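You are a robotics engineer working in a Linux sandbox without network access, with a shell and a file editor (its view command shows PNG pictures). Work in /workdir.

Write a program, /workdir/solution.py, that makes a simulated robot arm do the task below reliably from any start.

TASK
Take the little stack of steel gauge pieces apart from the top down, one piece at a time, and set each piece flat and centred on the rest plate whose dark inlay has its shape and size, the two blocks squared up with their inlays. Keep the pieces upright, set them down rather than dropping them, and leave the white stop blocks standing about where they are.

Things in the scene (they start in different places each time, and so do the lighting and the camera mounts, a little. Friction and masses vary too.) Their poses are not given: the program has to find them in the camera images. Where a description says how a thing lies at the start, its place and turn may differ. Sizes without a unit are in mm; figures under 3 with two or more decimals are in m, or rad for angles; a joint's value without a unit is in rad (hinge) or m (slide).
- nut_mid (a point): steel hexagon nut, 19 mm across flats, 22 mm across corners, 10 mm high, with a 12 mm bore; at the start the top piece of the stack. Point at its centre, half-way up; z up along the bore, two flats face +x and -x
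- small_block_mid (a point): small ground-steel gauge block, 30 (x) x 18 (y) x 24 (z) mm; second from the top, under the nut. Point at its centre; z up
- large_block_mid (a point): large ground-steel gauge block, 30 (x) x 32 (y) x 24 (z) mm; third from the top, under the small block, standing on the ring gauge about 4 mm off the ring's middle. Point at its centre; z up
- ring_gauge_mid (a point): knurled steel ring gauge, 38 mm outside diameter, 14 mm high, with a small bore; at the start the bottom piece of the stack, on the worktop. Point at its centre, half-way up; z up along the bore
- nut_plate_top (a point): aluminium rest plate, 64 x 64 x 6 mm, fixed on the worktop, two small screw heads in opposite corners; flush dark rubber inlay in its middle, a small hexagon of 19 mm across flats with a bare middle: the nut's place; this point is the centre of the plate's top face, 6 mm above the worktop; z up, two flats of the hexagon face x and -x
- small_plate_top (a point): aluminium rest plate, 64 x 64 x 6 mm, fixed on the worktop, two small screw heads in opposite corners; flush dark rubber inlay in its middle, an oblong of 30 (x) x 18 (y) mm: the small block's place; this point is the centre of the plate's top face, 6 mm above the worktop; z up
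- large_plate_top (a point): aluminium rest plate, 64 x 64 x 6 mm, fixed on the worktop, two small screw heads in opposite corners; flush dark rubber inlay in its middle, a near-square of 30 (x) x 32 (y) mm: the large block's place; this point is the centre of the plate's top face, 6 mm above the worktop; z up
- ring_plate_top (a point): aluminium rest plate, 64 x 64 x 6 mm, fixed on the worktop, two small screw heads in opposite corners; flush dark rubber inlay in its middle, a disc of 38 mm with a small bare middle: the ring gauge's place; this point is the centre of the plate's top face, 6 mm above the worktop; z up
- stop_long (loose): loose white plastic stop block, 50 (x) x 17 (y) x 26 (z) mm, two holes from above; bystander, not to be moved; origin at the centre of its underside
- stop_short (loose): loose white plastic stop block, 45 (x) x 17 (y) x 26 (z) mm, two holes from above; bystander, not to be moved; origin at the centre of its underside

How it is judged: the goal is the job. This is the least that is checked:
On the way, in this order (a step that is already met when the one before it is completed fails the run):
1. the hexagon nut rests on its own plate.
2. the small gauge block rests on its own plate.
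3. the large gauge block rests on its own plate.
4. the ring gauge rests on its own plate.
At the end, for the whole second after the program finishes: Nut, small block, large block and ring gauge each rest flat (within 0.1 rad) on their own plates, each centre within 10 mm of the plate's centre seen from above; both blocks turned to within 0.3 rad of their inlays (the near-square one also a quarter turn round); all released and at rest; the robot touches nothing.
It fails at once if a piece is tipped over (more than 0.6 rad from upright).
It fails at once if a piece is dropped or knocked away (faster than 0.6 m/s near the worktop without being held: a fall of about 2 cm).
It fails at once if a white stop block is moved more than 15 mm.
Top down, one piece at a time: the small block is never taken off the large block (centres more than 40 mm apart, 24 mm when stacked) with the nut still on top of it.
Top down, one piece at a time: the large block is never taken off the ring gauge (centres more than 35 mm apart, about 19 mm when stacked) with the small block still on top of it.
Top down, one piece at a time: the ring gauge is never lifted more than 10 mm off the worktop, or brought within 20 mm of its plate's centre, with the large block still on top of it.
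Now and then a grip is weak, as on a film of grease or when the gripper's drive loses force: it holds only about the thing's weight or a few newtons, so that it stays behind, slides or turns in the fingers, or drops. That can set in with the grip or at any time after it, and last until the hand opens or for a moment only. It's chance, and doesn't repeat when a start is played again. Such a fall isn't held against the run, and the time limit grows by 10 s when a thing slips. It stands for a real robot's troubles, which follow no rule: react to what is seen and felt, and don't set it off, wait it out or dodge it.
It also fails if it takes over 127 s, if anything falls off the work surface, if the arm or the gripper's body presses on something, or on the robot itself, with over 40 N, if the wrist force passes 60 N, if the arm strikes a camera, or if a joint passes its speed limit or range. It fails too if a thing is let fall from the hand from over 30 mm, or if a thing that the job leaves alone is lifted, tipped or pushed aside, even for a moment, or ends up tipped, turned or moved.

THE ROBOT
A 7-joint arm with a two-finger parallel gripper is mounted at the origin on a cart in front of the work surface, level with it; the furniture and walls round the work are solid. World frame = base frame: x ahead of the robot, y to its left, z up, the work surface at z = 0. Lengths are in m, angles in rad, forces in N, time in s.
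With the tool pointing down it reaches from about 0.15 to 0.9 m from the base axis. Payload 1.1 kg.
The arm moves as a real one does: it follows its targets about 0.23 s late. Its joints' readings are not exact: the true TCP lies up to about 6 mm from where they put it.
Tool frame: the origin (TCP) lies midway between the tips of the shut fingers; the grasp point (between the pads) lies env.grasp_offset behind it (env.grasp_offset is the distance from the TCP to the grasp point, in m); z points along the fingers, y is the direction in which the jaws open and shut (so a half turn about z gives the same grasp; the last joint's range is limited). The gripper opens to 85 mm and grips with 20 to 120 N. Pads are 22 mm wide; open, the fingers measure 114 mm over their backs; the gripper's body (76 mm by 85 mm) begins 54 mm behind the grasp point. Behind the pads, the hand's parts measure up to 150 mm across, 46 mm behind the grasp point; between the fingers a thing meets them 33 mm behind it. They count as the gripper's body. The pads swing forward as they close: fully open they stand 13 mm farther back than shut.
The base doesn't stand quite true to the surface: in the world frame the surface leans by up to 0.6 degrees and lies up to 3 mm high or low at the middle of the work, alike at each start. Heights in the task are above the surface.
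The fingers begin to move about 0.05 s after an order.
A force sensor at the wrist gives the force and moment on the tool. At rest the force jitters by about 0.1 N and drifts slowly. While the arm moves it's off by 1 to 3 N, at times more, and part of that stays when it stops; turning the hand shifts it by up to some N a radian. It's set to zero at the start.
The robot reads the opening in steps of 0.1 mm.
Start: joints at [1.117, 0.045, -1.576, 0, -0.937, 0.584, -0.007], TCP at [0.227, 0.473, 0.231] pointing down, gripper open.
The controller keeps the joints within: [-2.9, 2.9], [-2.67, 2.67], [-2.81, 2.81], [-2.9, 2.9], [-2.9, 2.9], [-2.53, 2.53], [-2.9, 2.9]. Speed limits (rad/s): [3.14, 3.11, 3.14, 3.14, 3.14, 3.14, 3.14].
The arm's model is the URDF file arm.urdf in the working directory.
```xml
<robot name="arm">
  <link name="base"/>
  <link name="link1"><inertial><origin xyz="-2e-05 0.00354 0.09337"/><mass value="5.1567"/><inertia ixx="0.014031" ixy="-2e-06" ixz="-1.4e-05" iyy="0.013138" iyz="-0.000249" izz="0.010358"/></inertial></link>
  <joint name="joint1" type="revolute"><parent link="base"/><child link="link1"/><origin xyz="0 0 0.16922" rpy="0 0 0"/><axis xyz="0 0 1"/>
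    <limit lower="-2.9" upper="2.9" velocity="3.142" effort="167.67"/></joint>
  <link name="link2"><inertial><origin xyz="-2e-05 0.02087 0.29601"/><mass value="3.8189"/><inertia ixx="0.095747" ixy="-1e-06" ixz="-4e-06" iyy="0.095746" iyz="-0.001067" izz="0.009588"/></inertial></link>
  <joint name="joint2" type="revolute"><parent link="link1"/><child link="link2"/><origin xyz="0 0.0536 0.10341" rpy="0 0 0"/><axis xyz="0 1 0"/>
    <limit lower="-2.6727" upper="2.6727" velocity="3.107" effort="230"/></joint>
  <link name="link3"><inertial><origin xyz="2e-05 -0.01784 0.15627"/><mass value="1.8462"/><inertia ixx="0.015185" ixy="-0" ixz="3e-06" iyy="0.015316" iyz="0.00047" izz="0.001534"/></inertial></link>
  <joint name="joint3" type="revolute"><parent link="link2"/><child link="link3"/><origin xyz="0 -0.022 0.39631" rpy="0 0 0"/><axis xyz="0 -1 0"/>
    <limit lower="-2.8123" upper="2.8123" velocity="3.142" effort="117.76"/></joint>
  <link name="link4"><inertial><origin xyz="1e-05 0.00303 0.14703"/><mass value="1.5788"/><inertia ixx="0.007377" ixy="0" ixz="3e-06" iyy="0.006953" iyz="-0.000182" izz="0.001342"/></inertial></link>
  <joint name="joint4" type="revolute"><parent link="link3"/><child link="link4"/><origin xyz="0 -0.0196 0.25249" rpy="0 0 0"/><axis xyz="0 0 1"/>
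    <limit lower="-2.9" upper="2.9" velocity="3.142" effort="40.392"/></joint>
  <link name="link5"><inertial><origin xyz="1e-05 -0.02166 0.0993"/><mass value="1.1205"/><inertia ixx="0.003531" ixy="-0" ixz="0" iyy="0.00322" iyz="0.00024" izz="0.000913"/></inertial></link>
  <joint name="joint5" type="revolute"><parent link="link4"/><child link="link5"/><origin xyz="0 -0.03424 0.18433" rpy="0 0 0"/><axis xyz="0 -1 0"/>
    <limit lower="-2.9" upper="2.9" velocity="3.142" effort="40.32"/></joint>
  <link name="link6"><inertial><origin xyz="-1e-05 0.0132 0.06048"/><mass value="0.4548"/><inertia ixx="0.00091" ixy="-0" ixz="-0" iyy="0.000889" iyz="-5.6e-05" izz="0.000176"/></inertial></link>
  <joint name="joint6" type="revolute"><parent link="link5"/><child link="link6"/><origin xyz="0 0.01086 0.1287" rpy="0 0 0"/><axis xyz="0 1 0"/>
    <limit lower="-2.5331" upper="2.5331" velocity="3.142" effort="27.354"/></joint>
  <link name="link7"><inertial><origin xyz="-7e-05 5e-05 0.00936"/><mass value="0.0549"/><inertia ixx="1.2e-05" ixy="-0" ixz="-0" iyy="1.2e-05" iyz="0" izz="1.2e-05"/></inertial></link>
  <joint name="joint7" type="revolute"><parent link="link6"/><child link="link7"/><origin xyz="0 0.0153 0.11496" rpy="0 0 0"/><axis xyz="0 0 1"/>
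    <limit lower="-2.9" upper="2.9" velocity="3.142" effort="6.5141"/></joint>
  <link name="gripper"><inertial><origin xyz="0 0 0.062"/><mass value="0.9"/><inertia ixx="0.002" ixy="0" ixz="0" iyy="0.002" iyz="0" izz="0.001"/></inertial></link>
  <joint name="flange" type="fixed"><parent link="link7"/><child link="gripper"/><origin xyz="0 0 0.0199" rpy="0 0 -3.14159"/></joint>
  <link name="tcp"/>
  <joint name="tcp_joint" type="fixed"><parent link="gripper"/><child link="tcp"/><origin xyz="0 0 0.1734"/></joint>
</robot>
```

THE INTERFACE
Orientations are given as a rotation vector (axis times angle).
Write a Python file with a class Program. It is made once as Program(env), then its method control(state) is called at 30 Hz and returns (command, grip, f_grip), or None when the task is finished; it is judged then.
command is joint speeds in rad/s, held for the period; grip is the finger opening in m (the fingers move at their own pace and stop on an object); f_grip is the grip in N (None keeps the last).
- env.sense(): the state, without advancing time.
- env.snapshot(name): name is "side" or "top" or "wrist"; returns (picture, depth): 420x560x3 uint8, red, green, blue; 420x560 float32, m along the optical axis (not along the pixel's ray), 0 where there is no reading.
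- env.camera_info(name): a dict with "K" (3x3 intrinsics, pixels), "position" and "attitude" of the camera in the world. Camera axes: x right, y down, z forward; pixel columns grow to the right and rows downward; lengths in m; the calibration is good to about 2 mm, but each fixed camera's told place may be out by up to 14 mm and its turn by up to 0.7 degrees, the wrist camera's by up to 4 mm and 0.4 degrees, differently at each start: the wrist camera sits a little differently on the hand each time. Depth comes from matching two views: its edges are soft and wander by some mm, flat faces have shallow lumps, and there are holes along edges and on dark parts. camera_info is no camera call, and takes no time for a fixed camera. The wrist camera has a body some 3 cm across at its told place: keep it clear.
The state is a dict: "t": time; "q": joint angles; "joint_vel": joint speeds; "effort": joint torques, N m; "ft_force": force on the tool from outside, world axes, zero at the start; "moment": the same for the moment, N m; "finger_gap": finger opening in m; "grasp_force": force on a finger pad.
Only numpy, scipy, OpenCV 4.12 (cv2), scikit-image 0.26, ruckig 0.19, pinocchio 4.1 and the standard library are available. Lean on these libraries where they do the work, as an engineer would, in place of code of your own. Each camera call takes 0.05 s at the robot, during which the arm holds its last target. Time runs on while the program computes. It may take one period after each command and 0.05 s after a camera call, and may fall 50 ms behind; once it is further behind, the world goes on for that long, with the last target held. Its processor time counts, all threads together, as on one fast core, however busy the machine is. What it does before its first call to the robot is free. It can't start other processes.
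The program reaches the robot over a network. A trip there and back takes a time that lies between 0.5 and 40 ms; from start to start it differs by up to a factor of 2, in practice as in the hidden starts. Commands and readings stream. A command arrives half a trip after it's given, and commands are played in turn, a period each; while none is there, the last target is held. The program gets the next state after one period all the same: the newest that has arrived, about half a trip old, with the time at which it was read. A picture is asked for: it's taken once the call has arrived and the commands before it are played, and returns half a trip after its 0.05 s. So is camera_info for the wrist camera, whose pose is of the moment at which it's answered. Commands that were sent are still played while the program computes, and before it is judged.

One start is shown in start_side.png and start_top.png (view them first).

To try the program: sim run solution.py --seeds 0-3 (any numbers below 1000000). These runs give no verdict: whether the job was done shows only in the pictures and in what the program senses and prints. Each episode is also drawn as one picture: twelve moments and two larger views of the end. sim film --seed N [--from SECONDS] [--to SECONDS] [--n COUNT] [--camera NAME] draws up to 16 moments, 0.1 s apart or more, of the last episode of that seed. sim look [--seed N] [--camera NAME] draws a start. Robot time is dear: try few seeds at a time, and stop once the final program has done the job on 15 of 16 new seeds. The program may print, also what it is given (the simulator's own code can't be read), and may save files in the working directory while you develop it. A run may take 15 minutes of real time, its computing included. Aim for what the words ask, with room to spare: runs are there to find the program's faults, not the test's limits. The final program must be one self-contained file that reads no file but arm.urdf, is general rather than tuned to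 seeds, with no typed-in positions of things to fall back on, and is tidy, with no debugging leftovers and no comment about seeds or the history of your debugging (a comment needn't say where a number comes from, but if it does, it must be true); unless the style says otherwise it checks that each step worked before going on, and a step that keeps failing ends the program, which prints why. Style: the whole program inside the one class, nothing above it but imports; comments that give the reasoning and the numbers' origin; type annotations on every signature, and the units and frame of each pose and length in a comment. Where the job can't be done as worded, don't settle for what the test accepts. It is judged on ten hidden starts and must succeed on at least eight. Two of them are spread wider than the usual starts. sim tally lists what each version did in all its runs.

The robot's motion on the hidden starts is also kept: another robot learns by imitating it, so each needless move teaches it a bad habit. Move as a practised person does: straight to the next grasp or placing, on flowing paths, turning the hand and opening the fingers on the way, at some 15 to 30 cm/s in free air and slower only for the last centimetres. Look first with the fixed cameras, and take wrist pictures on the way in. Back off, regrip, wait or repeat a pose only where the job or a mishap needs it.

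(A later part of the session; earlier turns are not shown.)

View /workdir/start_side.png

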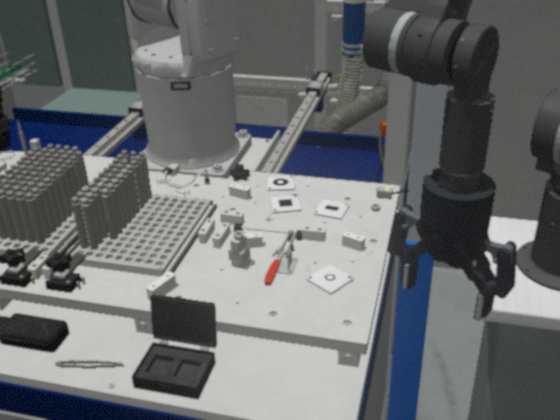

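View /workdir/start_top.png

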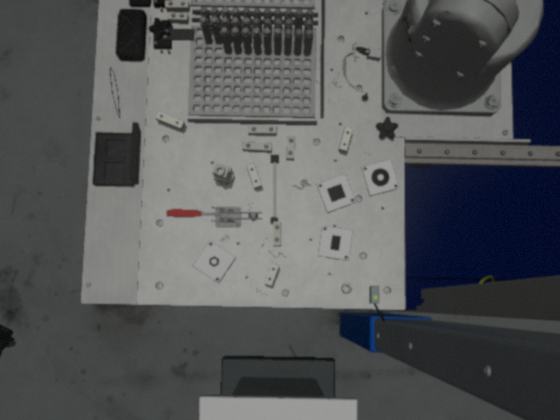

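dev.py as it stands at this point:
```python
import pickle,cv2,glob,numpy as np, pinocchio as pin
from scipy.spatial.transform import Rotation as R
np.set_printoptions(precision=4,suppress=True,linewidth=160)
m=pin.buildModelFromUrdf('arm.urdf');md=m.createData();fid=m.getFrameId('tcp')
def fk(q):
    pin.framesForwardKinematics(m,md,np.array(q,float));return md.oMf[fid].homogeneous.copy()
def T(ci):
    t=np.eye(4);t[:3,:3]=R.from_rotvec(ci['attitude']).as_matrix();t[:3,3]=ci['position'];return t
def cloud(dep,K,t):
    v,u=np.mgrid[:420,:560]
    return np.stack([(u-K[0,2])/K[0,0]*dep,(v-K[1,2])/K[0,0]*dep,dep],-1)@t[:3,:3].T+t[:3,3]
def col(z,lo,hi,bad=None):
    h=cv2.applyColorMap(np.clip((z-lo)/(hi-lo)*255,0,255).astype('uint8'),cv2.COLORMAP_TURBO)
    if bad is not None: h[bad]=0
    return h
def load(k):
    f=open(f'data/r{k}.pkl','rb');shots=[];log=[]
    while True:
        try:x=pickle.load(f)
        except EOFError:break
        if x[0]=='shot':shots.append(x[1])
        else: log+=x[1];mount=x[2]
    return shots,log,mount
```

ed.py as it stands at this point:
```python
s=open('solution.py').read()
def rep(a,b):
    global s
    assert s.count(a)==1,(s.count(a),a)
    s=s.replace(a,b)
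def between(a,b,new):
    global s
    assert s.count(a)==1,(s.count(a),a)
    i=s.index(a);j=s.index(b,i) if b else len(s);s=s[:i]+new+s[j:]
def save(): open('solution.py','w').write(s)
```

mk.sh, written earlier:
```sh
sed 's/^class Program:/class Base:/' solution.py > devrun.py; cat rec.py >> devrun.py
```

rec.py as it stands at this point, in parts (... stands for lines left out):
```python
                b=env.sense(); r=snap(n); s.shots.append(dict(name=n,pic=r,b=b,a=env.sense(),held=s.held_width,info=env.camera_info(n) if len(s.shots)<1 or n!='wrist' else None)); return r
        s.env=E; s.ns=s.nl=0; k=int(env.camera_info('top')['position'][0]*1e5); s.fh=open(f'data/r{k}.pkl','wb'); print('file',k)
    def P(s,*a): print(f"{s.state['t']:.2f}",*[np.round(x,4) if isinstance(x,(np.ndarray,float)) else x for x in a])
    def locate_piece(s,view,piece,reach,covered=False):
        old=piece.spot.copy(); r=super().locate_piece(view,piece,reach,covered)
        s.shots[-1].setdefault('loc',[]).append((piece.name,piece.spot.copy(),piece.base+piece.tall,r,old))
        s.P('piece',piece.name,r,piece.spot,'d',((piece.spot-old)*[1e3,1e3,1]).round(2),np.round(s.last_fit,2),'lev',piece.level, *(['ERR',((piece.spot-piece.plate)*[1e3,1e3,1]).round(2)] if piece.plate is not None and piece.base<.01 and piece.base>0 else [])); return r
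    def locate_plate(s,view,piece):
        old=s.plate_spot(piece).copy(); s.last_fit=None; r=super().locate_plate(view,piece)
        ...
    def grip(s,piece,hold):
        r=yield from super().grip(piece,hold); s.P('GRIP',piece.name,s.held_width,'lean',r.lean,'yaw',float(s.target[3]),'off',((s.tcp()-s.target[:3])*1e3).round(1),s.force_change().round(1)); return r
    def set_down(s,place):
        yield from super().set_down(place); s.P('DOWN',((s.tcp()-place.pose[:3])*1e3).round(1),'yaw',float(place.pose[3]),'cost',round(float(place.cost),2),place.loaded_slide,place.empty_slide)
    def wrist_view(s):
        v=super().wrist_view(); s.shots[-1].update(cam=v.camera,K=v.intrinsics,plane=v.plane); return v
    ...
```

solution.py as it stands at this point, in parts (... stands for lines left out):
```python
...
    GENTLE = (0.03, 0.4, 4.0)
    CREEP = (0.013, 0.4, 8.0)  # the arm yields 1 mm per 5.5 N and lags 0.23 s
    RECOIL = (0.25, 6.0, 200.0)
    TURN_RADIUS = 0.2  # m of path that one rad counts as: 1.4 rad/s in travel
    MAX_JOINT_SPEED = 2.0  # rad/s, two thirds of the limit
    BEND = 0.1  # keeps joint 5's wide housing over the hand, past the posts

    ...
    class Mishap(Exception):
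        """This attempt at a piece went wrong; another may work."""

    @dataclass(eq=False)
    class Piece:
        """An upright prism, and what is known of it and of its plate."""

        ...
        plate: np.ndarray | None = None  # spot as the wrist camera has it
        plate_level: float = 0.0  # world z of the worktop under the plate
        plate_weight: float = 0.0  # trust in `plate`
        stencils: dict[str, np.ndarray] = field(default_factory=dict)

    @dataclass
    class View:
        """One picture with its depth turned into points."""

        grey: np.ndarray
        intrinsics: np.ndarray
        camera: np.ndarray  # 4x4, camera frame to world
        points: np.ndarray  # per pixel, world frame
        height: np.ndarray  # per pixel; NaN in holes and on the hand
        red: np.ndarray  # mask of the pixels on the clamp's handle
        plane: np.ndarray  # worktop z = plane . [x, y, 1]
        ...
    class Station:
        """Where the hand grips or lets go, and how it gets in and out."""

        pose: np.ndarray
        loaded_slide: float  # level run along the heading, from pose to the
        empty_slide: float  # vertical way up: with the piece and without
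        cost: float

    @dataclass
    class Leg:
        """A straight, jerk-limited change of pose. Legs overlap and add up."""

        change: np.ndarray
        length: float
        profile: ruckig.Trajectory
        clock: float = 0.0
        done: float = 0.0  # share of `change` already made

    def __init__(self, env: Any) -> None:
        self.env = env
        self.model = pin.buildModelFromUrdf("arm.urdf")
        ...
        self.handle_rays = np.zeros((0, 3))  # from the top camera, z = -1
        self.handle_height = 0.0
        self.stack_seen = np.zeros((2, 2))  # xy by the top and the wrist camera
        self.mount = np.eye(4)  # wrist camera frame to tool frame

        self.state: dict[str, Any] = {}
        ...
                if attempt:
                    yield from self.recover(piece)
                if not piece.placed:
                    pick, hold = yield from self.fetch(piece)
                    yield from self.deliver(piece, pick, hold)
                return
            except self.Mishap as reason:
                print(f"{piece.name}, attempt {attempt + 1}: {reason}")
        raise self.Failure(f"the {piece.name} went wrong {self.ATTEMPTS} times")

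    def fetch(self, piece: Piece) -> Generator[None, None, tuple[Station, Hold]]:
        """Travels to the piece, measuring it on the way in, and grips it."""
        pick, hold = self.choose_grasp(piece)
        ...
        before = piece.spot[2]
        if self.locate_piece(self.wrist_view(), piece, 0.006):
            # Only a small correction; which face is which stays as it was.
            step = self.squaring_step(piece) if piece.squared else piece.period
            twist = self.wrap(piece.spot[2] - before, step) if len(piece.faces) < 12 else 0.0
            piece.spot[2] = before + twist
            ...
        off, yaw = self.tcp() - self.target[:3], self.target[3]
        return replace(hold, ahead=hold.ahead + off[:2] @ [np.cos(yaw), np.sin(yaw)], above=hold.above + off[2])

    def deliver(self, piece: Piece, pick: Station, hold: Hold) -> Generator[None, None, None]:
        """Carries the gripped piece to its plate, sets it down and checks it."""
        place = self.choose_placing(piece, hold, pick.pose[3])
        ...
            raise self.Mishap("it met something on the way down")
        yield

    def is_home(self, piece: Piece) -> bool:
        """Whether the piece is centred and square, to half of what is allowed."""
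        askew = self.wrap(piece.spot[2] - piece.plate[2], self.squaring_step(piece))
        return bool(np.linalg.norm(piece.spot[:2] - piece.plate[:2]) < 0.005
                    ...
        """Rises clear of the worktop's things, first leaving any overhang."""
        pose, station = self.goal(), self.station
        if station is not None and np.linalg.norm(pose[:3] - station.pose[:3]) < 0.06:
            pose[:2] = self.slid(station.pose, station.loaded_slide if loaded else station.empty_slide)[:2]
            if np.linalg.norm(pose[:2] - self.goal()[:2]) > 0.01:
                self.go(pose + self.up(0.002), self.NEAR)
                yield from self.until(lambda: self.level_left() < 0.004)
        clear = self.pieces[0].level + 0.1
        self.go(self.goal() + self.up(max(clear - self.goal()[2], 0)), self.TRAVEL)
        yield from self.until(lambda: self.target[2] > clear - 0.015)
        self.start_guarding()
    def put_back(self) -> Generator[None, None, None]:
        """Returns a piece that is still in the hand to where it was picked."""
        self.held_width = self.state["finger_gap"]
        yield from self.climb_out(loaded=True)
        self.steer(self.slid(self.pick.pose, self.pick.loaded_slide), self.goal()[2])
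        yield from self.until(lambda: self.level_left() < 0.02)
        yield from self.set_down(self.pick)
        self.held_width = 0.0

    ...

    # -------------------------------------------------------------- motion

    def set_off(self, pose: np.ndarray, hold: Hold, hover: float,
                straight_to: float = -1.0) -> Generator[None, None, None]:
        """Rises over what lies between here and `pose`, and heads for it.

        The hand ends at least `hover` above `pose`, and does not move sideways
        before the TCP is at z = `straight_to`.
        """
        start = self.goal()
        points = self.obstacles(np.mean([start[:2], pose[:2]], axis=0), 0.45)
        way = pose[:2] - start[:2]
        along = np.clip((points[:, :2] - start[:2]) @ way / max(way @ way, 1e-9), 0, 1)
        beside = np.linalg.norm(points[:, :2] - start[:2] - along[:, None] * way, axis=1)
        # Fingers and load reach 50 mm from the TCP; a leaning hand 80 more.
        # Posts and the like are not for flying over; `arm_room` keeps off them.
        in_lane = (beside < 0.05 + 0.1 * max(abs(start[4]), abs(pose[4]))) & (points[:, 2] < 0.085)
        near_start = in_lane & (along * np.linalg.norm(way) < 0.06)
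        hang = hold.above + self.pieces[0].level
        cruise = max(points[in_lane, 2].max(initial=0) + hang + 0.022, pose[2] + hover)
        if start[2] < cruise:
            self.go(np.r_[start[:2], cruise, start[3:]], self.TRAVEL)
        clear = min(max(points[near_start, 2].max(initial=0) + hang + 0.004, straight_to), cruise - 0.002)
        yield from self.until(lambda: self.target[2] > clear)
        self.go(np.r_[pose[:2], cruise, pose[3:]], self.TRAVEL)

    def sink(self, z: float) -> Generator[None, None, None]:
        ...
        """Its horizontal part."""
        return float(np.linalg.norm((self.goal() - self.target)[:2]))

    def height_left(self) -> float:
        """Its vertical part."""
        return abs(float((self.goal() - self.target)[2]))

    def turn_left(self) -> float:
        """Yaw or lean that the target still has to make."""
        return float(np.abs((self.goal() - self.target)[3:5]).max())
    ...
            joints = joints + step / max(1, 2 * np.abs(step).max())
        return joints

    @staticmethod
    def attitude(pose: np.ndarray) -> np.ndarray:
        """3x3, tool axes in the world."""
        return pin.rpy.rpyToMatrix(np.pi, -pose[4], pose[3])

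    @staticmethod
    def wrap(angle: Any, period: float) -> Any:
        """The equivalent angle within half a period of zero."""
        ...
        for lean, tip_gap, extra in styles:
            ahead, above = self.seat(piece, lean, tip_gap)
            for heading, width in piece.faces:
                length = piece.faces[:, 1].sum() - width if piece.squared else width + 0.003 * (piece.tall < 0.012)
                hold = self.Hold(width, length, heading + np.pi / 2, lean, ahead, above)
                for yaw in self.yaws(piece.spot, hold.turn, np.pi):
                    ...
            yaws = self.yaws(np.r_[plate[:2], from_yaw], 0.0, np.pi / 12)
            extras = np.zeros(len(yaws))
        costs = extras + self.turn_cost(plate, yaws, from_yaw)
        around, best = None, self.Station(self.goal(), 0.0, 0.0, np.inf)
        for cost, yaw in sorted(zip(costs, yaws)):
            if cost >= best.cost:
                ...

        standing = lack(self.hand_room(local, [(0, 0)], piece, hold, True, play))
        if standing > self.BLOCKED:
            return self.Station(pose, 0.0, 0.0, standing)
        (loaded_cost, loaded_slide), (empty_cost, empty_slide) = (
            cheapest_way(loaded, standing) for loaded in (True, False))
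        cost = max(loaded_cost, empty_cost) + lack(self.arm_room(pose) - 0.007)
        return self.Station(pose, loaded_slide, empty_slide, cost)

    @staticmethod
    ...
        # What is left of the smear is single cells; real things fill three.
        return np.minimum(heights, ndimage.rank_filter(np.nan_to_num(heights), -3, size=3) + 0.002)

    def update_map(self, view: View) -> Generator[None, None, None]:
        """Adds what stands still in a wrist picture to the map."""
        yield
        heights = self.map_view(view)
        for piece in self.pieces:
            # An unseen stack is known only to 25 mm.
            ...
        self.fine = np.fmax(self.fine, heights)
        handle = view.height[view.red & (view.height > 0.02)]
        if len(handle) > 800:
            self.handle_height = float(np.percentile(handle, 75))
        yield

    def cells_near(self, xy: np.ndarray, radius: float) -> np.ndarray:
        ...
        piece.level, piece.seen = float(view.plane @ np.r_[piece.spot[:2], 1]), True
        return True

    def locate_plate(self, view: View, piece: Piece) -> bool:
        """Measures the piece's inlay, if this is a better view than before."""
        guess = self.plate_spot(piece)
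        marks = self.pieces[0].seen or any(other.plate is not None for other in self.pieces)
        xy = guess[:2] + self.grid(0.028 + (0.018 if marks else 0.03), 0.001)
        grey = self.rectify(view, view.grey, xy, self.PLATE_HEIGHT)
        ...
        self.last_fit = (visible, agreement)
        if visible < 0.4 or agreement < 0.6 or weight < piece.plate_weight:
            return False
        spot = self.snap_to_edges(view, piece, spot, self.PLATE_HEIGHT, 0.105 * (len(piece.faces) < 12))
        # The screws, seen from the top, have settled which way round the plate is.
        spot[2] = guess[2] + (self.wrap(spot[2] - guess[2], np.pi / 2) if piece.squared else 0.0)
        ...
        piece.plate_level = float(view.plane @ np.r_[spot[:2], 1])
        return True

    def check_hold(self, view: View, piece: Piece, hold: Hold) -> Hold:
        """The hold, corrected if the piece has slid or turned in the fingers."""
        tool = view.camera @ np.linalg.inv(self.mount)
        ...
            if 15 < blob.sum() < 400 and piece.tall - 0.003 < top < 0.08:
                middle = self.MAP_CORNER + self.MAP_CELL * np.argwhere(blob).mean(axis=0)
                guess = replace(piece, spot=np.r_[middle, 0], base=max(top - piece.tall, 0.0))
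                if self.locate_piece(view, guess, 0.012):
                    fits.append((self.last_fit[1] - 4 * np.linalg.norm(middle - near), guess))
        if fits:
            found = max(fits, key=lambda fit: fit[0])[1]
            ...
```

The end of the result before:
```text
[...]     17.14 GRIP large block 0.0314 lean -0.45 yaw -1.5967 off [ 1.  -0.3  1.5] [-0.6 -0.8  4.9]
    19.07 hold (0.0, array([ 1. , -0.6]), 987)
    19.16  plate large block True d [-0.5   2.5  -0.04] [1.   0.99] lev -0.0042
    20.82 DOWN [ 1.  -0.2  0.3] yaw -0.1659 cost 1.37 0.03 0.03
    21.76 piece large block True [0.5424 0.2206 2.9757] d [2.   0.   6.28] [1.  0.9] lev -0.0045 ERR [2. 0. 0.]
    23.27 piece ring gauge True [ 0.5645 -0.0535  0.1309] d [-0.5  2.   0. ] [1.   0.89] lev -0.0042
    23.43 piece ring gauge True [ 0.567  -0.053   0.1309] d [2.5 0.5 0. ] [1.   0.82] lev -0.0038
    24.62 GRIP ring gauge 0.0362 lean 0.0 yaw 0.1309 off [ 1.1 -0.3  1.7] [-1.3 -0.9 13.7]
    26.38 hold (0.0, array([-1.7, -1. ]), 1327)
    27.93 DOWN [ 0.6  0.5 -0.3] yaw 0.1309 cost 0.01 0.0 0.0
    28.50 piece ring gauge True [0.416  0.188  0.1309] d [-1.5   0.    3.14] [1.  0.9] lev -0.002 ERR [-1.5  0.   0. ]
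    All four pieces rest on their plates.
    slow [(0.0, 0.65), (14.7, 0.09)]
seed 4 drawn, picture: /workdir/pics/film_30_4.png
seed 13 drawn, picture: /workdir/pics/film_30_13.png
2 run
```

```bash
cd /workdir; cat > prof.py <<'E'
from dev import *
import sys
o=[]
for k in sys.argv[1:]:
    shots,log,mount=load(k);t=np.array([l[0]['t'] for l in log]);P=np.array([fk(l[0]['q'])[:3,3] for l in log])
    v=np.gradient(P,t,axis=0);im=np.full((330,1900,3),255,'uint8');sc=1850/max(t[-1],30)
    for y in (.1,.2,.3):cv2.line(im,(0,int(320-y*1000)),(1900,int(320-y*1000)),(220,220,220))
    for s in shots: cv2.line(im,(int(s['b']['t']*sc),0),(int(s['b']['t']*sc),330),(200,230,200))
    for y,c in ((np.linalg.norm(v,axis=1),(0,0,0)),(np.linalg.norm(v[:,:2],axis=1),(0,160,255)),(P[:,2],(255,0,0)),(np.array([l[0]['finger_gap'] for l in log]),(0,160,0)),(np.array([l[1][3] for l in log])*.03+.25,(200,0,200))):
        cv2.polylines(im,[np.c_[t*sc,320-y*1000].astype('int32')],False,c,1,cv2.LINE_AA)
    o.append(im)
cv2.imwrite('pics/b.png',np.vstack(o))
E
python prof.py 35797 35862
```

View /workdir/pics/b.png

View /workdir/pics/film_30_4.png

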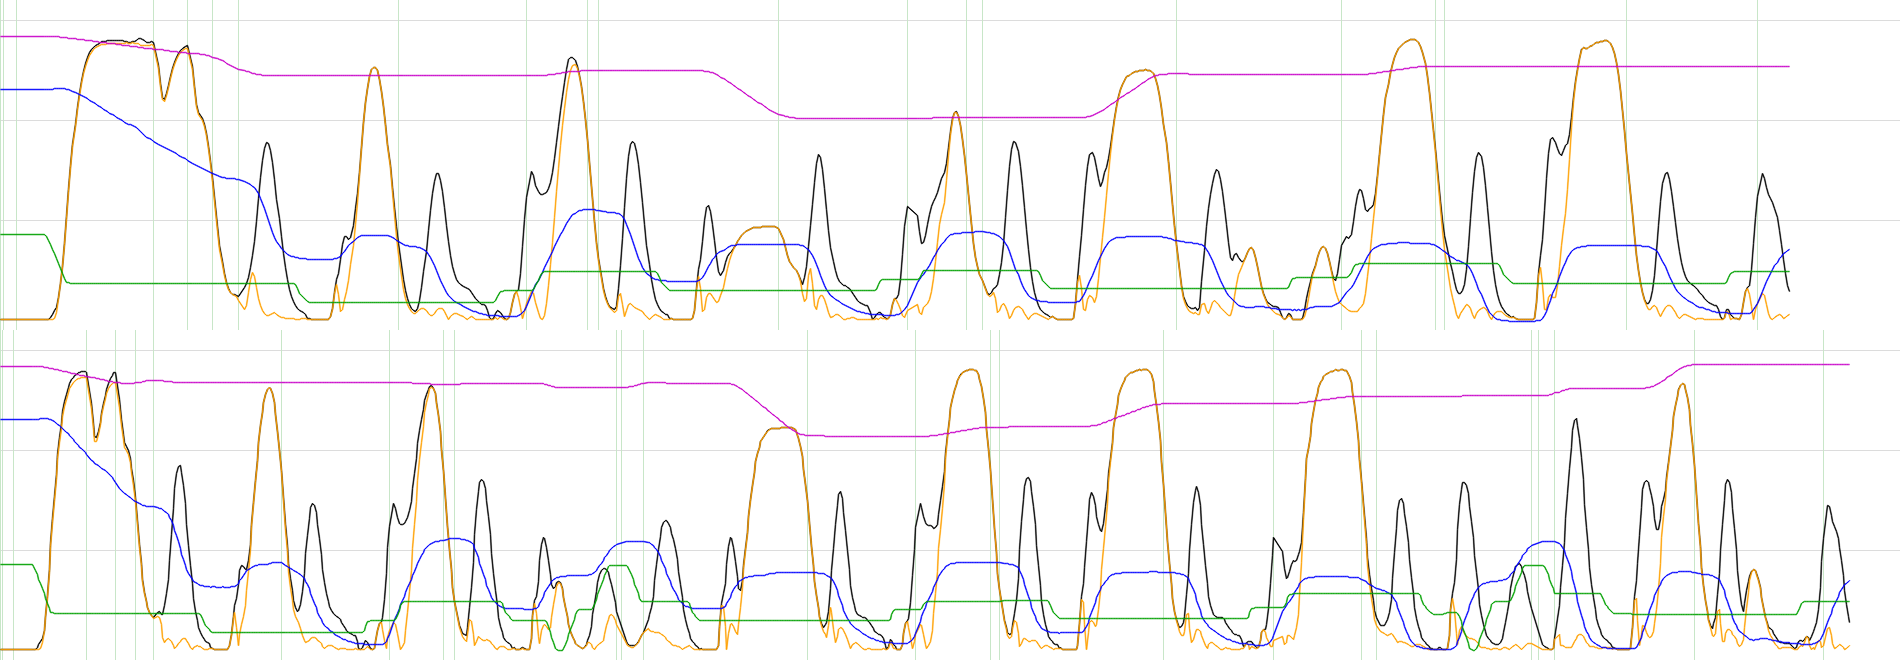

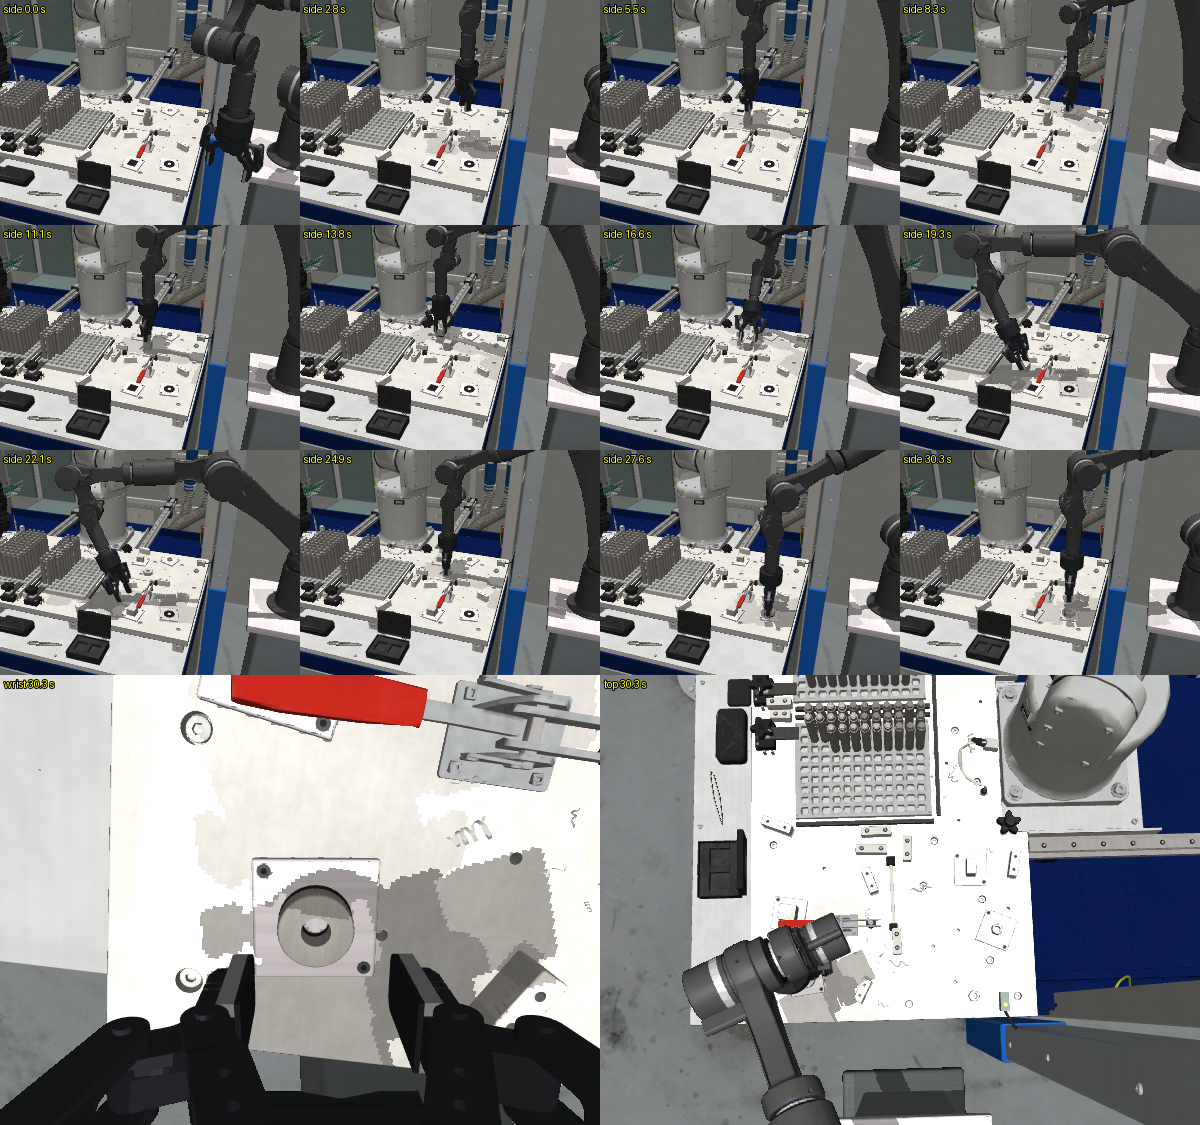

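```bash
cd /workdir; python - <<'E'
from ed import *
import ed
between("    def fetch(","    def grip(",'''    def fetch(self, piece: Piece) -> Generator[None, None, Hold]:
        """Travels to the piece, measuring it on the way in, and grips it."""
        pick, hold = self.choose_grasp(piece)
        self.opening = hold.width + self.PICK_PLAY
        yield from self.set_off(pick.empty_entry, hold, pick.pose[2] + piece.tall + 0.05)
        # The top camera's place for the stack may be 25 mm out, so the first
        # approach looks early; these high pictures also show plates and clamp.
        if not piece.seen:
            for distance in (0.28, 0.14):
                yield from self.until(lambda: self.level_distance() < distance)
                yield from self.look(piece)
            pick, hold = self.choose_grasp(piece)
            self.steer(pick.empty_entry)
        if piece.seen:
            yield from self.sink(pick.pose[2] + piece.tall + 0.01)
        yield from self.until(lambda: self.level_distance() < 0.03)
        if not (yield from self.look(piece)):
            raise self.Mishap("it is not where it was expected")

        pick, hold = self.choose_grasp(piece)
        if pick.cost > self.BLOCKED:
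            raise self.Failure(f"there is no room for the hand round the {piece.name}")
        self.pick = self.station = pick
        self.opening = hold.width + self.PICK_PLAY
        self.steer(pick.empty_entry)
        yield from self.until(lambda: self.level_left() < 0.006 and self.turn_left() < 0.25)
        self.go(pick.empty_entry, self.NEAR)
        if pick.empty_slides:
            yield from self.until(lambda: self.distance_left() < 0.004)
            self.go(pick.pose, self.NEAR)
        yield from self.until(lambda: self.behind() < 0.005, timeout=2.5)
        return (yield from self.grip(piece, hold))

''')
between("    def deliver(","    def is_home",'''    def carry(self, piece: Piece, hold: Hold) -> Generator[None, None, Hold]:
        """Carries the gripped piece to its plate, measuring both on the way in."""
        pick = self.pick
        place = self.choose_placing(piece, hold, pick.pose[3])
        if pick.loaded_slides:
            self.go(pick.loaded_entry + self.up(0.003), self.NEAR)
            yield from self.until(lambda: self.level_left() < 0.004)
        # The load hides the ground behind the TCP, and less of it from higher
        # up, so the way to a plate not seen yet is a little higher.
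        unseen = piece.plate is None
        hover = place.pose[2] + (0.08 if unseen else 0.055)
        # Straight up until the fingertips are past the piece's top, so that
        # a piece that stays behind is not dragged off the stack.
        yield from self.set_off(place.loaded_entry, hold, hover, pick.pose[2] + piece.tall)
        yield from self.until(lambda: self.tcp()[2] > pick.pose[2] + 0.005)
        self.start_guarding()
        yield from self.sink(hover - 0.02)
        heading = np.array([np.cos(place.pose[3]), np.sin(place.pose[3]), 0])
        yield from self.until(lambda: self.level_distance() < 0.05
                              and not (unseen and (self.goal()[:3] - self.tcp()) @ heading < -0.008))
        view = self.wrist_view()
        hold = self.check_hold(view, piece, hold)
        self.locate_plate(view, piece)
        self.update_map(view)
        if piece.plate is None:
            # Still hidden: from a step back and up it is in plain view.
            self.go(self.slid(self.goal(), -0.04) + self.up(0.04), self.TRAVEL)
            yield from self.until(lambda: self.behind() < 0.015)
            if not self.locate_plate(self.wrist_view(), piece):
                raise self.Mishap("its plate is not where it was expected")
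        return hold

    def place(self, piece: Piece, hold: Hold) -> Generator[None, None, None]:
        """Sets the piece on its plate, lets go, and checks it on the way up."""
        place = self.choose_placing(piece, hold, self.goal()[3])
        if place.cost > self.BLOCKED:
            raise self.Mishap("held like this it cannot reach its plate")
        yield from self.set_down(place)
        self.held_width = 0.0
        self.opening = hold.width + self.RELEASE_PLAY
        yield from self.until(lambda: self.state["finger_gap"] > hold.width + 0.003, timeout=1.0)
        piece.spot = np.r_[piece.plate[:2], place.pose[3] - hold.turn]
        piece.base, piece.level = self.PLATE_HEIGHT, piece.plate_level
        if place.empty_slides:
            self.go(place.empty_entry + self.up(0.003), self.NEAR)
            yield from self.until(lambda: self.level_left() < 0.004)
        self.go(self.goal() + self.up(0.06), self.TRAVEL)
        yield from self.until(lambda: self.tcp()[2] > place.pose[2] + 0.006)
        self.start_guarding()
        piece.placed = self.locate_piece(self.wrist_view(), piece, 0.015) > 0 and self.is_home(piece)
        if not piece.placed:
            raise self.Mishap("it is not seen sitting properly on its plate")

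    def set_down(self, place: Station) -> Generator[None, None, None]:
        """Lowers the piece until the wrist feels something take its weight."""
        self.station = place
        self.steer(place.loaded_entry)
        yield from self.until(lambda: self.level_left() < 0.012 and self.turn_left() < 0.15)
        stages = [place.pose + self.up(0.012)]
        if place.loaded_slides:
            stages = [place.loaded_entry + self.up(0.004), place.pose + self.up(0.004)]
        for pose in stages:
            self.go(pose, self.NEAR)
            yield from self.until(lambda: self.distance_left() < 0.004 or self.touching(2))
        # Slow from 12 mm up, in case the piece has slid down unnoticed. Heights
        # are good to a millimetre or two; the creep goes well beyond that.
        self.guarded = False
        for rise, limits in ((0.001, self.GENTLE), (-0.008, self.CREEP)):
            if not self.touching(1):
                self.go(place.pose + self.up(rise), limits)
                yield from self.until(lambda: self.distance_left() < 0.0007 or self.touching(1))
        yield from self.until(lambda: self.touching(1), timeout=0.5)
        if not self.touching(1):
            raise self.Mishap("nothing was felt under it")
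        self.recoil()
        # A piece can hang low by no more than its depth in the fingers.
        if self.tcp()[2] > place.pose[2] + 0.02 or np.linalg.norm(self.tcp()[:2] - place.pose[:2]) > 0.01:
            raise self.Mishap("it met something on the way down")

''')
rep('''                    pick, hold = yield from self.fetch(piece)
                    yield from self.deliver(piece, pick, hold)
''','''                    hold = yield from self.fetch(piece)
                    hold = yield from self.carry(piece, hold)
                    yield from self.place(piece, hold)
''')
between('''        pose: np.ndarray
        loaded_slide''',"    @dataclass\n    class Leg",'''        pose: np.ndarray
        # Poses at the foot of the vertical way in, with the piece and without.
        # They differ from `pose` where the hand has to slide under something.
        loaded_entry: np.ndarray
        empty_entry: np.ndarray
        cost: float

        @property
        def loaded_slides(self) -> bool:
            return not np.allclose(self.loaded_entry, self.pose)

        @property
        def empty_slides(self) -> bool:
            return not np.allclose(self.empty_entry, self.pose)

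''')
rep("self.slid(station.pose, station.loaded_slide if loaded else station.empty_slide)[:2]","(station.loaded_entry if loaded else station.empty_entry)[:2]")
rep("""        clear = self.pieces[0].level + 0.1
""","""        clear = 0.095  # over the stack, the tallest thing to be passed
""")
rep("self.steer(self.slid(self.pick.pose, self.pick.loaded_slide), self.goal()[2])\n        yield from self.until(lambda: self.level_left() < 0.02)\n","")
rep("        yield from self.climb_out(loaded=True)\n        ","        yield from self.climb_out(loaded=True)\n")
rep("self.Station(self.goal(), 0.0, 0.0, np.inf)","self.Station(self.goal(), self.goal(), self.goal(), np.inf)")
rep("self.Station(pose, 0.0, 0.0, standing)","self.Station(pose, pose, pose, standing)")
rep("self.Station(pose, loaded_slide, empty_slide, cost)","self.Station(pose, self.slid(pose, loaded_slide), self.slid(pose, empty_slide), cost)")
between("    def set_off(","    def go(",'''    def set_off(self, pose: np.ndarray, hold: Hold, lowest: float,
                straight_to: float = 0.0) -> Generator[None, None, None]:
        """Rises over what lies between here and `pose`, and heads for it.

        The hand ends over `pose` at world z = `lowest` or above, and does not
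        move sideways before the TCP has risen to z = `straight_to`.
        """
        start = self.goal()
        points = self.obstacles((start[:2] + pose[:2]) / 2, 0.45)
        way = pose[:2] - start[:2]
        along = np.clip((points[:, :2] - start[:2]) @ way / max(way @ way, 1e-9), 0, 1)
        beside = np.linalg.norm(points[:, :2] - start[:2] - along[:, None] * way, axis=1)
        # Fingers and load reach 50 mm from the TCP, a leaning hand further.
        # Posts and the like are not for flying over; `arm_room` keeps off them.
        in_lane = (beside < 0.05 + 0.1 * max(abs(start[4]), abs(pose[4]))) & (points[:, 2] < 0.085)
        near_start = in_lane & (along * np.linalg.norm(way) < 0.06)
        cruise = max(points[in_lane, 2].max(initial=0) + hold.above + 0.02, lowest)
        if start[2] < cruise:
            self.go(np.r_[start[:2], cruise, start[3:]], self.TRAVEL)
        clear = max(points[near_start, 2].max(initial=0) + hold.above + 0.004, straight_to)
        yield from self.until(lambda: self.target[2] > min(clear, self.goal()[2] - 0.002))
        self.go(np.r_[pose[:2], max(cruise, min(start[2], straight_to)), pose[3:]], self.TRAVEL)

    def sink(self, z: float) -> Generator[None, None, None]:
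        """Rounds the end of the travel off, down to world `z`.

        The last 50 mm of travel are over before the descent has used up the
        20 mm by which the travel clears everything.
        """
        yield from self.until(lambda: max(self.level_left(), self.TURN_RADIUS * self.turn_left()) < 0.05)
        self.go(self.goal() + self.up(z - self.goal()[2]), self.NEAR)

    def steer(self, pose: np.ndarray) -> None:
        """Bends the path under way so that it ends over `pose`, at the same height."""
        self.go(np.r_[pose[:2], self.goal()[2], pose[3:]], self.TRAVEL)

''')
rep("""        if start[2] < cruise:
""","""        cruise = max(cruise, straight_to + 0.005)
        if start[2] < cruise:
""")
rep("max(cruise, min(start[2], straight_to)), pose","cruise, pose")
rep("""+ hold.above + 0.02, lowest)
        cruise = max(cruise, straight_to + 0.005)
""","""+ hold.above + 0.02, lowest, straight_to + 0.005)
""")
rep("self.target[2] > min(clear, self.goal()[2] - 0.002))","self.target[2] > clear)")
between("    def height_left","    def turn_left","")
rep("TURN_RADIUS = 0.2  # m of path that one rad counts as: 1.4 rad/s in travel","TURN_RADIUS = 0.16  # m of path that one rad counts as: 1.75 rad/s in travel")
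rep("MAX_JOINT_SPEED = 2.0  # rad/s, two thirds of the limit","MAX_JOINT_SPEED = 2.3  # rad/s, three quarters of the limit")
rep('''    def update_map(self, view: View) -> Generator[None, None, None]:
        """Adds what stands still in a wrist picture to the map."""
        yield
''','''    def update_map(self, view: View) -> None:
        """Adds what stands still in a wrist picture to the map."""
''')
rep("""np.percentile(handle, 75))
        yield
""","""np.percentile(handle, 75))
""")
between("    def look(","    def locate_plate",'''    def look(self, piece: Piece) -> Generator[None, None, bool]:
        """Takes a wrist picture and learns all it can; says if `piece` was found."""
        view = self.wrist_view()
        first_sight = not piece.seen
        found = self.locate_piece(view, piece, 0.035 if first_sight else 0.012) > 0
        lower = self.pieces[self.pieces.index(piece) + 1:]
        if found and lower:
            if first_sight:
                self.stack_seen[1] = piece.spot[:2]
                for below in lower:
                    below.spot, below.level, below.seen = piece.spot.copy(), piece.level, True
            # The next piece shows round this one: enough to plan its grasp by.
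            if self.locate_piece(view, lower[0], 0.010, least_visible=0.2):
                for below in lower[1:]:
                    below.spot = lower[0].spot.copy()
        yield  # spreads the work, so that the arm is not kept waiting
        for other in self.pieces:
            if not other.placed:
                self.locate_plate(view, other)
        yield
        self.update_map(view)
        return found

    def locate_piece(self, view: View, piece: Piece, reach: float, least_visible: float = 0.5) -> float:
        """Measures the piece's top face within `reach` of where it is thought to be.

        Returns how well it fits, up to 1, or 0 if the piece is not there.
        """
        top = piece.base + piece.tall
        rise = self.rectify(view, view.height, piece.spot[:2] + self.grid(0.028 + reach, 0.001), top) - top
        labels = (np.abs(rise) < 0.004).astype(np.float32) - (rise < -0.004)
        offset, visible, agreement = self.match(piece, labels, np.ones(len(piece.stencils["yaws"]), bool))
        if visible < least_visible or agreement < 0.45:
            return 0.0
        spot = offset + np.r_[piece.spot[:2], 0]
        # In depth the nut looks round, so its whole period is tried on the edges.
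        spread = 0.0 if piece.is_round else 0.14 if piece.squared else piece.period / 2
        if piece.is_round:
            spot[2] = piece.spot[2]
        piece.spot = self.snap_to_edges(view, piece, spot, top, spread)
        piece.level, piece.seen = float(view.plane @ np.r_[piece.spot[:2], 1]), True
        return agreement

''')
rep("0.105 * (len(piece.faces) < 12))","0.0 if piece.is_round else 0.105)")
rep('''                if self.locate_piece(view, guess, 0.012):
                    fits.append((self.last_fit[1] - 4 * np.linalg.norm(middle - near), guess))''','''                agreement = self.locate_piece(view, guess, 0.012)
                if agreement:  # of look-alikes, such as a spare nut, the nearest
                    fits.append((agreement - 4 * np.linalg.norm(middle - near), guess))''')
import re
ed.s=re.sub(r" +self\.last_(fit|hold|found|stack) = .*\n","",ed.s)
rep('''        stencils: dict[str, np.ndarray] = field(default_factory=dict)
''','''        stencils: dict[str, np.ndarray] = field(default_factory=dict)

        @property
        def is_round(self) -> bool:
            return len(self.faces) > 3

        @property
        def squaring_step(self) -> float:
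            """Turn between placings that count as square with the inlay."""
            return np.pi / 2 if np.ptp(self.faces[:, 1]) < 0.005 else np.pi
''')
between("    @staticmethod\n    def squaring_step","    @staticmethod\n    def seat","")
ed.s=ed.s.replace("self.squaring_step(piece)","piece.squaring_step")
rep("length = piece.faces[:, 1].sum() - width if piece.squared else width + 0.003 * (piece.tall < 0.012)","length = piece.faces[:, 1].sum() - width if piece.squared else width / np.cos(piece.period / 2)")
rep("""        marks = self.pieces[0].seen or""","""        # Until a first landmark ties the cameras together, the guess is rough.
        marks = self.pieces[0].seen or""")
rep("""        self.mount = np.eye(4)""","""        self.wrist_intrinsics = np.eye(3)
        self.mount = np.eye(4)""")
save()
s=open('rec.py').read()
s=s.replace("def locate_piece(s,view,piece,reach,covered=False)","def match(s,*a):\n        r=super().match(*a)\n        if not s.last_fit or r[1]*r[2]>s.last_fit[0]*s.last_fit[1]: s.last_fit=r[1:]\n        return r\n    def locate_piece(s,view,piece,reach,least_visible=.5)").replace("old=piece.spot.copy(); r=super().locate_piece(view,piece,reach,covered)","old=piece.spot.copy(); s.last_fit=None; r=super().locate_piece(view,piece,reach,least_visible)").replace("piece.name,r,piece.spot,'d'","piece.name,bool(r),piece.spot,'d'").replace("place.loaded_slide,place.empty_slide","place.loaded_slides,place.empty_slides")
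a=s.index("    def check_hold");b=s.index("    def grip")
s=s[:a]+s[b:]
open('rec.py','w').write(s)
E
sed -n '/def put_back/,/def settled/p' solution.py; sh mk.sh; sim run devrun.py --seeds 2,3 | tee out.txt; python prof.py 34758 36188
```

View /workdir/pics/b.png

```text
    def put_back(self) -> Generator[None, None, None]:
        """Returns a piece that is still in the hand to where it was picked."""
        self.held_width = self.state["finger_gap"]
        yield from self.climb_out(loaded=True)
        yield from self.set_down(self.pick)
        self.held_width = 0.0

    def settled_gap(self) -> Generator[None, None, float]:
seed 2: ran (29.37 s, 0.28 s of it while the program computed)
  peaks (forces smoothed over 0.04 s; joint_speed as a share of its limit): {'wrist_N': 16.94, 'joint_speed': 0.6}
  printed:
    file 34758
    1.99 piece nut False [ 0.588 -0.027  0.   ] d [0. 0. 0.] [0. 0.] lev 0.0
    2.08  plate large block True d [-8.  -4.5  0. ] [0.51 0.95] lev -0.0013
    2.08  plate ring gauge True d [-1. -2.  0.] [0.7  0.85] lev -0.001
    2.58 piece nut True [ 0.5795 -0.027   0.3665] d [-8.5   0.    0.37] [1.   0.82] lev -0.0023
    2.58 piece small block True [ 0.58   -0.026   1.2131] d [0.5  1.   0.85] [0.58 0.89] lev -0.0023
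    2.66  plate large block True d [1.  0.5 0. ] [0.99 0.95] lev -0.0023
    3.19 piece nut True [ 0.579  -0.0275  0.3316] d [-0.5  -0.5  -0.03] [0.96 0.79] lev -0.0034
    3.19 piece small block True [ 0.5805 -0.027   1.2131] d [ 0.5 -1.   0. ] [0.52 0.95] lev -0.0034
    3.27  plate nut True d [-2.5  2.   0. ] [0.98 0.96] lev -0.0033
    3.27  plate small block True d [-3.    0.   -0.07] [0.99 0.96] lev -0.0036
    4.51 GRIP nut 0.0178 lean 0.0 yaw -0.192 off [ 0.9 -0.7  1.5] [-0.1  0.6  7.9]
    6.87 DOWN [ 1.1 -0.2  0.8] yaw -0.192 cost 0.0 False False
    7.37 piece nut True [ 0.4614 -0.0789  0.3316] d [0.5  0.   3.14] [1.   0.87] lev -0.0024 ERR [ 0.5   0.   -2.29]
    8.28 piece small block True [ 0.5805 -0.026   1.2131] d [0. 1. 0.] [0.99 0.95] lev -0.0033
    8.28 piece large block True [ 0.5825 -0.0275  2.8448] d [ 2.   -0.5   1.63] [0.24 0.92] lev -0.0033
    8.37  plate small block True d [0.5  0.5  0.03] [0.99 0.96] lev -0.0037
    9.50 GRIP small block 0.0293 lean 0.0 yaw -0.3577 off [ 0.9 -0.   1.6] [-0.9  0.3  8.5]
    12.42 DOWN [ 0.7 -0.4 -0.9] yaw 1.1431 cost 0.16 False False
    12.95 piece small block True [ 0.6224 -0.1808  2.6789] d [ 1.   -1.5   3.11] [0.93 0.94] lev -0.0046 ERR [ 1.   -1.5  -0.03]
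    13.97 piece large block True [ 0.5805 -0.025   1.309 ] d [-2.    2.5  -1.54] [1.   0.94] lev -0.0036
    13.97 piece ring gauge False [ 0.5825 -0.0275  2.8448] d [0. 0. 0.] [0.02 0.77] lev -0.0023
    15.18 GRIP large block 0.0315 lean 0.0 yaw 1.309 off [ 1.1 -0.2  1.5] [-1.2  0.2  9.6]
    17.88 DOWN [1.  0.1 0.7] yaw 0.1309 cost 0.0 False False
    18.38 piece large block True [0.425  0.107  3.2725] d [0.   0.   6.28] [1.   0.94] lev -0.0012 ERR [0.   0.   3.14]
    19.65 piece ring gauge True [ 0.579  -0.0315  2.8448] d [-3.5 -4.   0. ] [1.   0.92] lev -0.0031
    20.83 GRIP ring gauge 0.0362 lean 0.0 yaw 1.274 off [1.1 0.1 1.5] [-1.2 -0.2 12.5]
    ring gauge, attempt 1: it slipped out of the fingers
    22.80 piece ring gauge True [ 0.5765 -0.0266  0.    ] d [-1.   1.5  0. ] [1.   0.86] lev -0.0034 ERR [ -25.07 -225.39   -2.75]
    22.80 piece ring gauge True [ 0.5765 -0.0266  0.    ] d [0. 0. 0.] [1.   0.82] lev -0.0034 ERR [ -25.07 -225.39   -2.75]
    24.27 GRIP ring gauge 0.0358 lean 0.0 yaw 1.309 off [ 1.1 -0.1  1.6] [-0.6  0.4 15.9]
    ring gauge: moved in the fingers by 5 mm and 0.00 rad
    25.77  plate ring gauge True d [-1.5  2.   0. ] [0.99 0.9 ] lev -0.0026
    27.02 DOWN [0.6 0.1 0.7] yaw 1.309 cost 0.08 False False
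    27.59 piece ring gauge True [ 0.6001  0.1988 -3.1416] d [ 0. -2.  0.] [1.   0.91] lev -0.0027 ERR [ 0.   -2.   -5.89]
    All four pieces rest on their plates.
    slow [(0.0, 0.35), (18.4, 0.11), (22.8, 0.1)]
seed 3: ran (28.03 s, 0.29 s of it while the program computed)
  peaks (forces smoothed over 0.04 s; joint_speed as a share of its limit): {'wrist_N': 13.28, 'joint_speed': 0.42}
  printed:
    file 36188
    2.42 piece nut False [ 0.594 -0.144  0.   ] d [0. 0. 0.] [0. 0.] lev 0.0
    2.50  plate small block True d [ 2.5 13.   0. ] [1. 1.] lev -0.0002
    2.97 piece nut True [ 0.5995 -0.1295  0.2967] d [ 5.5 14.5  0.3] [0.96 0.87] lev -0.0032
    2.97 piece small block True [ 0.5985 -0.1285  1.1172] d [-1.    1.    0.82] [0.6  0.88] lev -0.0032
    3.06  plate ring gauge True d [-1.  0.  0.] [0.99 0.97] lev -0.0022
    3.42 piece nut True [ 0.6    -0.1305  0.3665] d [ 0.5  -1.    0.07] [1.   0.89] lev -0.0036
    3.42 piece small block True [ 0.599  -0.1295  1.1431] d [ 0.5  -1.    0.03] [0.5  0.91] lev -0.0036
    3.56  plate large block True d [-0.5 -0.5  0. ] [1.   0.99] lev -0.0033
    4.69 GRIP nut 0.0178 lean 0.0 yaw 0.8901 off [ 0.7 -0.2  1.4] [-0.6  0.1  6.7]
    6.33  plate nut True d [ 0. -2.  0.] [1.   0.99] lev -0.0029
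    7.81 DOWN [0.9 0.2 0.2] yaw 0.8901 cost 0.03 False False
    8.34 piece nut True [0.6375 0.1617 0.3229] d [1.  0.5 3.1] [1.   0.86] lev -0.0033 ERR [ 1.    0.5  -2.43]
    9.86 piece small block True [ 0.5985 -0.129   1.1431] d [-0.5  0.5  0. ] [0.98 0.83] lev -0.0037
    9.86 piece large block True [ 0.5995 -0.13    4.1888] d [ 0.5  -0.5   3.05] [0.34 0.77] lev -0.0038
    9.95  plate ring gauge True d [1. 0. 0.] [0.99 0.98] lev -0.0029
    11.08 GRIP small block 0.0174 lean 0.0 yaw 1.1431 off [ 0.7 -0.3  1.5] [-0.8  0.3  7.4]
    13.18  plate small block True d [-1.5  0.5  0. ] [0.99 1.  ] lev -0.0007
    14.50 DOWN [1.  0.3 0.1] yaw 0.0 cost 0.02 False False
    15.03 piece small block True [0.4185 0.218  0.035 ] d [0.5  0.5  3.18] [1.   0.97] lev -0.001 ERR [0.5  0.5  0.04]
    16.88 piece large block True [ 0.6    -0.13    1.0822] d [ 0.5   0.   -3.11] [1.   0.92] lev -0.0038
    16.88 piece ring gauge False [ 0.5995 -0.13    4.1888] d [0. 0. 0.] [0.07 0.34] lev -0.0032
    16.97  plate large block True d [0. 1. 0.] [1.   0.99] lev -0.0041
    18.10 GRIP large block 0.0295 lean 0.0 yaw -0.4886 off [ 1.1 -0.2  1.6] [-1.1  0.1  8.4]
    19.27  plate large block True d [ 0.  -1.5  0. ] [0.84 0.96] lev -0.0037
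    20.56 DOWN [ 0.8 -0.3  0.5] yaw -1.0472 cost 0.03 False False
    21.09 piece large block True [ 0.4861 -0.1975  0.5236] d [1.   0.   3.14] [1.   0.94] lev -0.0035 ERR [1. 0. 0.]
    22.04 piece ring gauge True [ 0.5985 -0.1335  4.1888] d [-1.  -3.5  0. ] [1.   0.85] lev -0.0038
    23.19 GRIP ring gauge 0.0359 lean 0.0 yaw -1.0472 off [ 1.1 -0.1  1.5] [-1.1  1.  12.4]
    25.71 DOWN [ 0.9 -0.2  0.9] yaw -1.0472 cost 0.06 False False
    26.21 piece ring gauge True [ 0.4514 -0.0916 -5.236 ] d [ 2. -2.  0.] [0.99 0.92] lev -0.0024 ERR [ 2.   -2.   -8.12]
    All four pieces rest on their plates.
    slow [(0.0, 0.32)]
seed 2 drawn, picture: /workdir/pics/film_32_2.png
seed 3 drawn, picture: /workdir/pics/film_32_3.png
2 run
```

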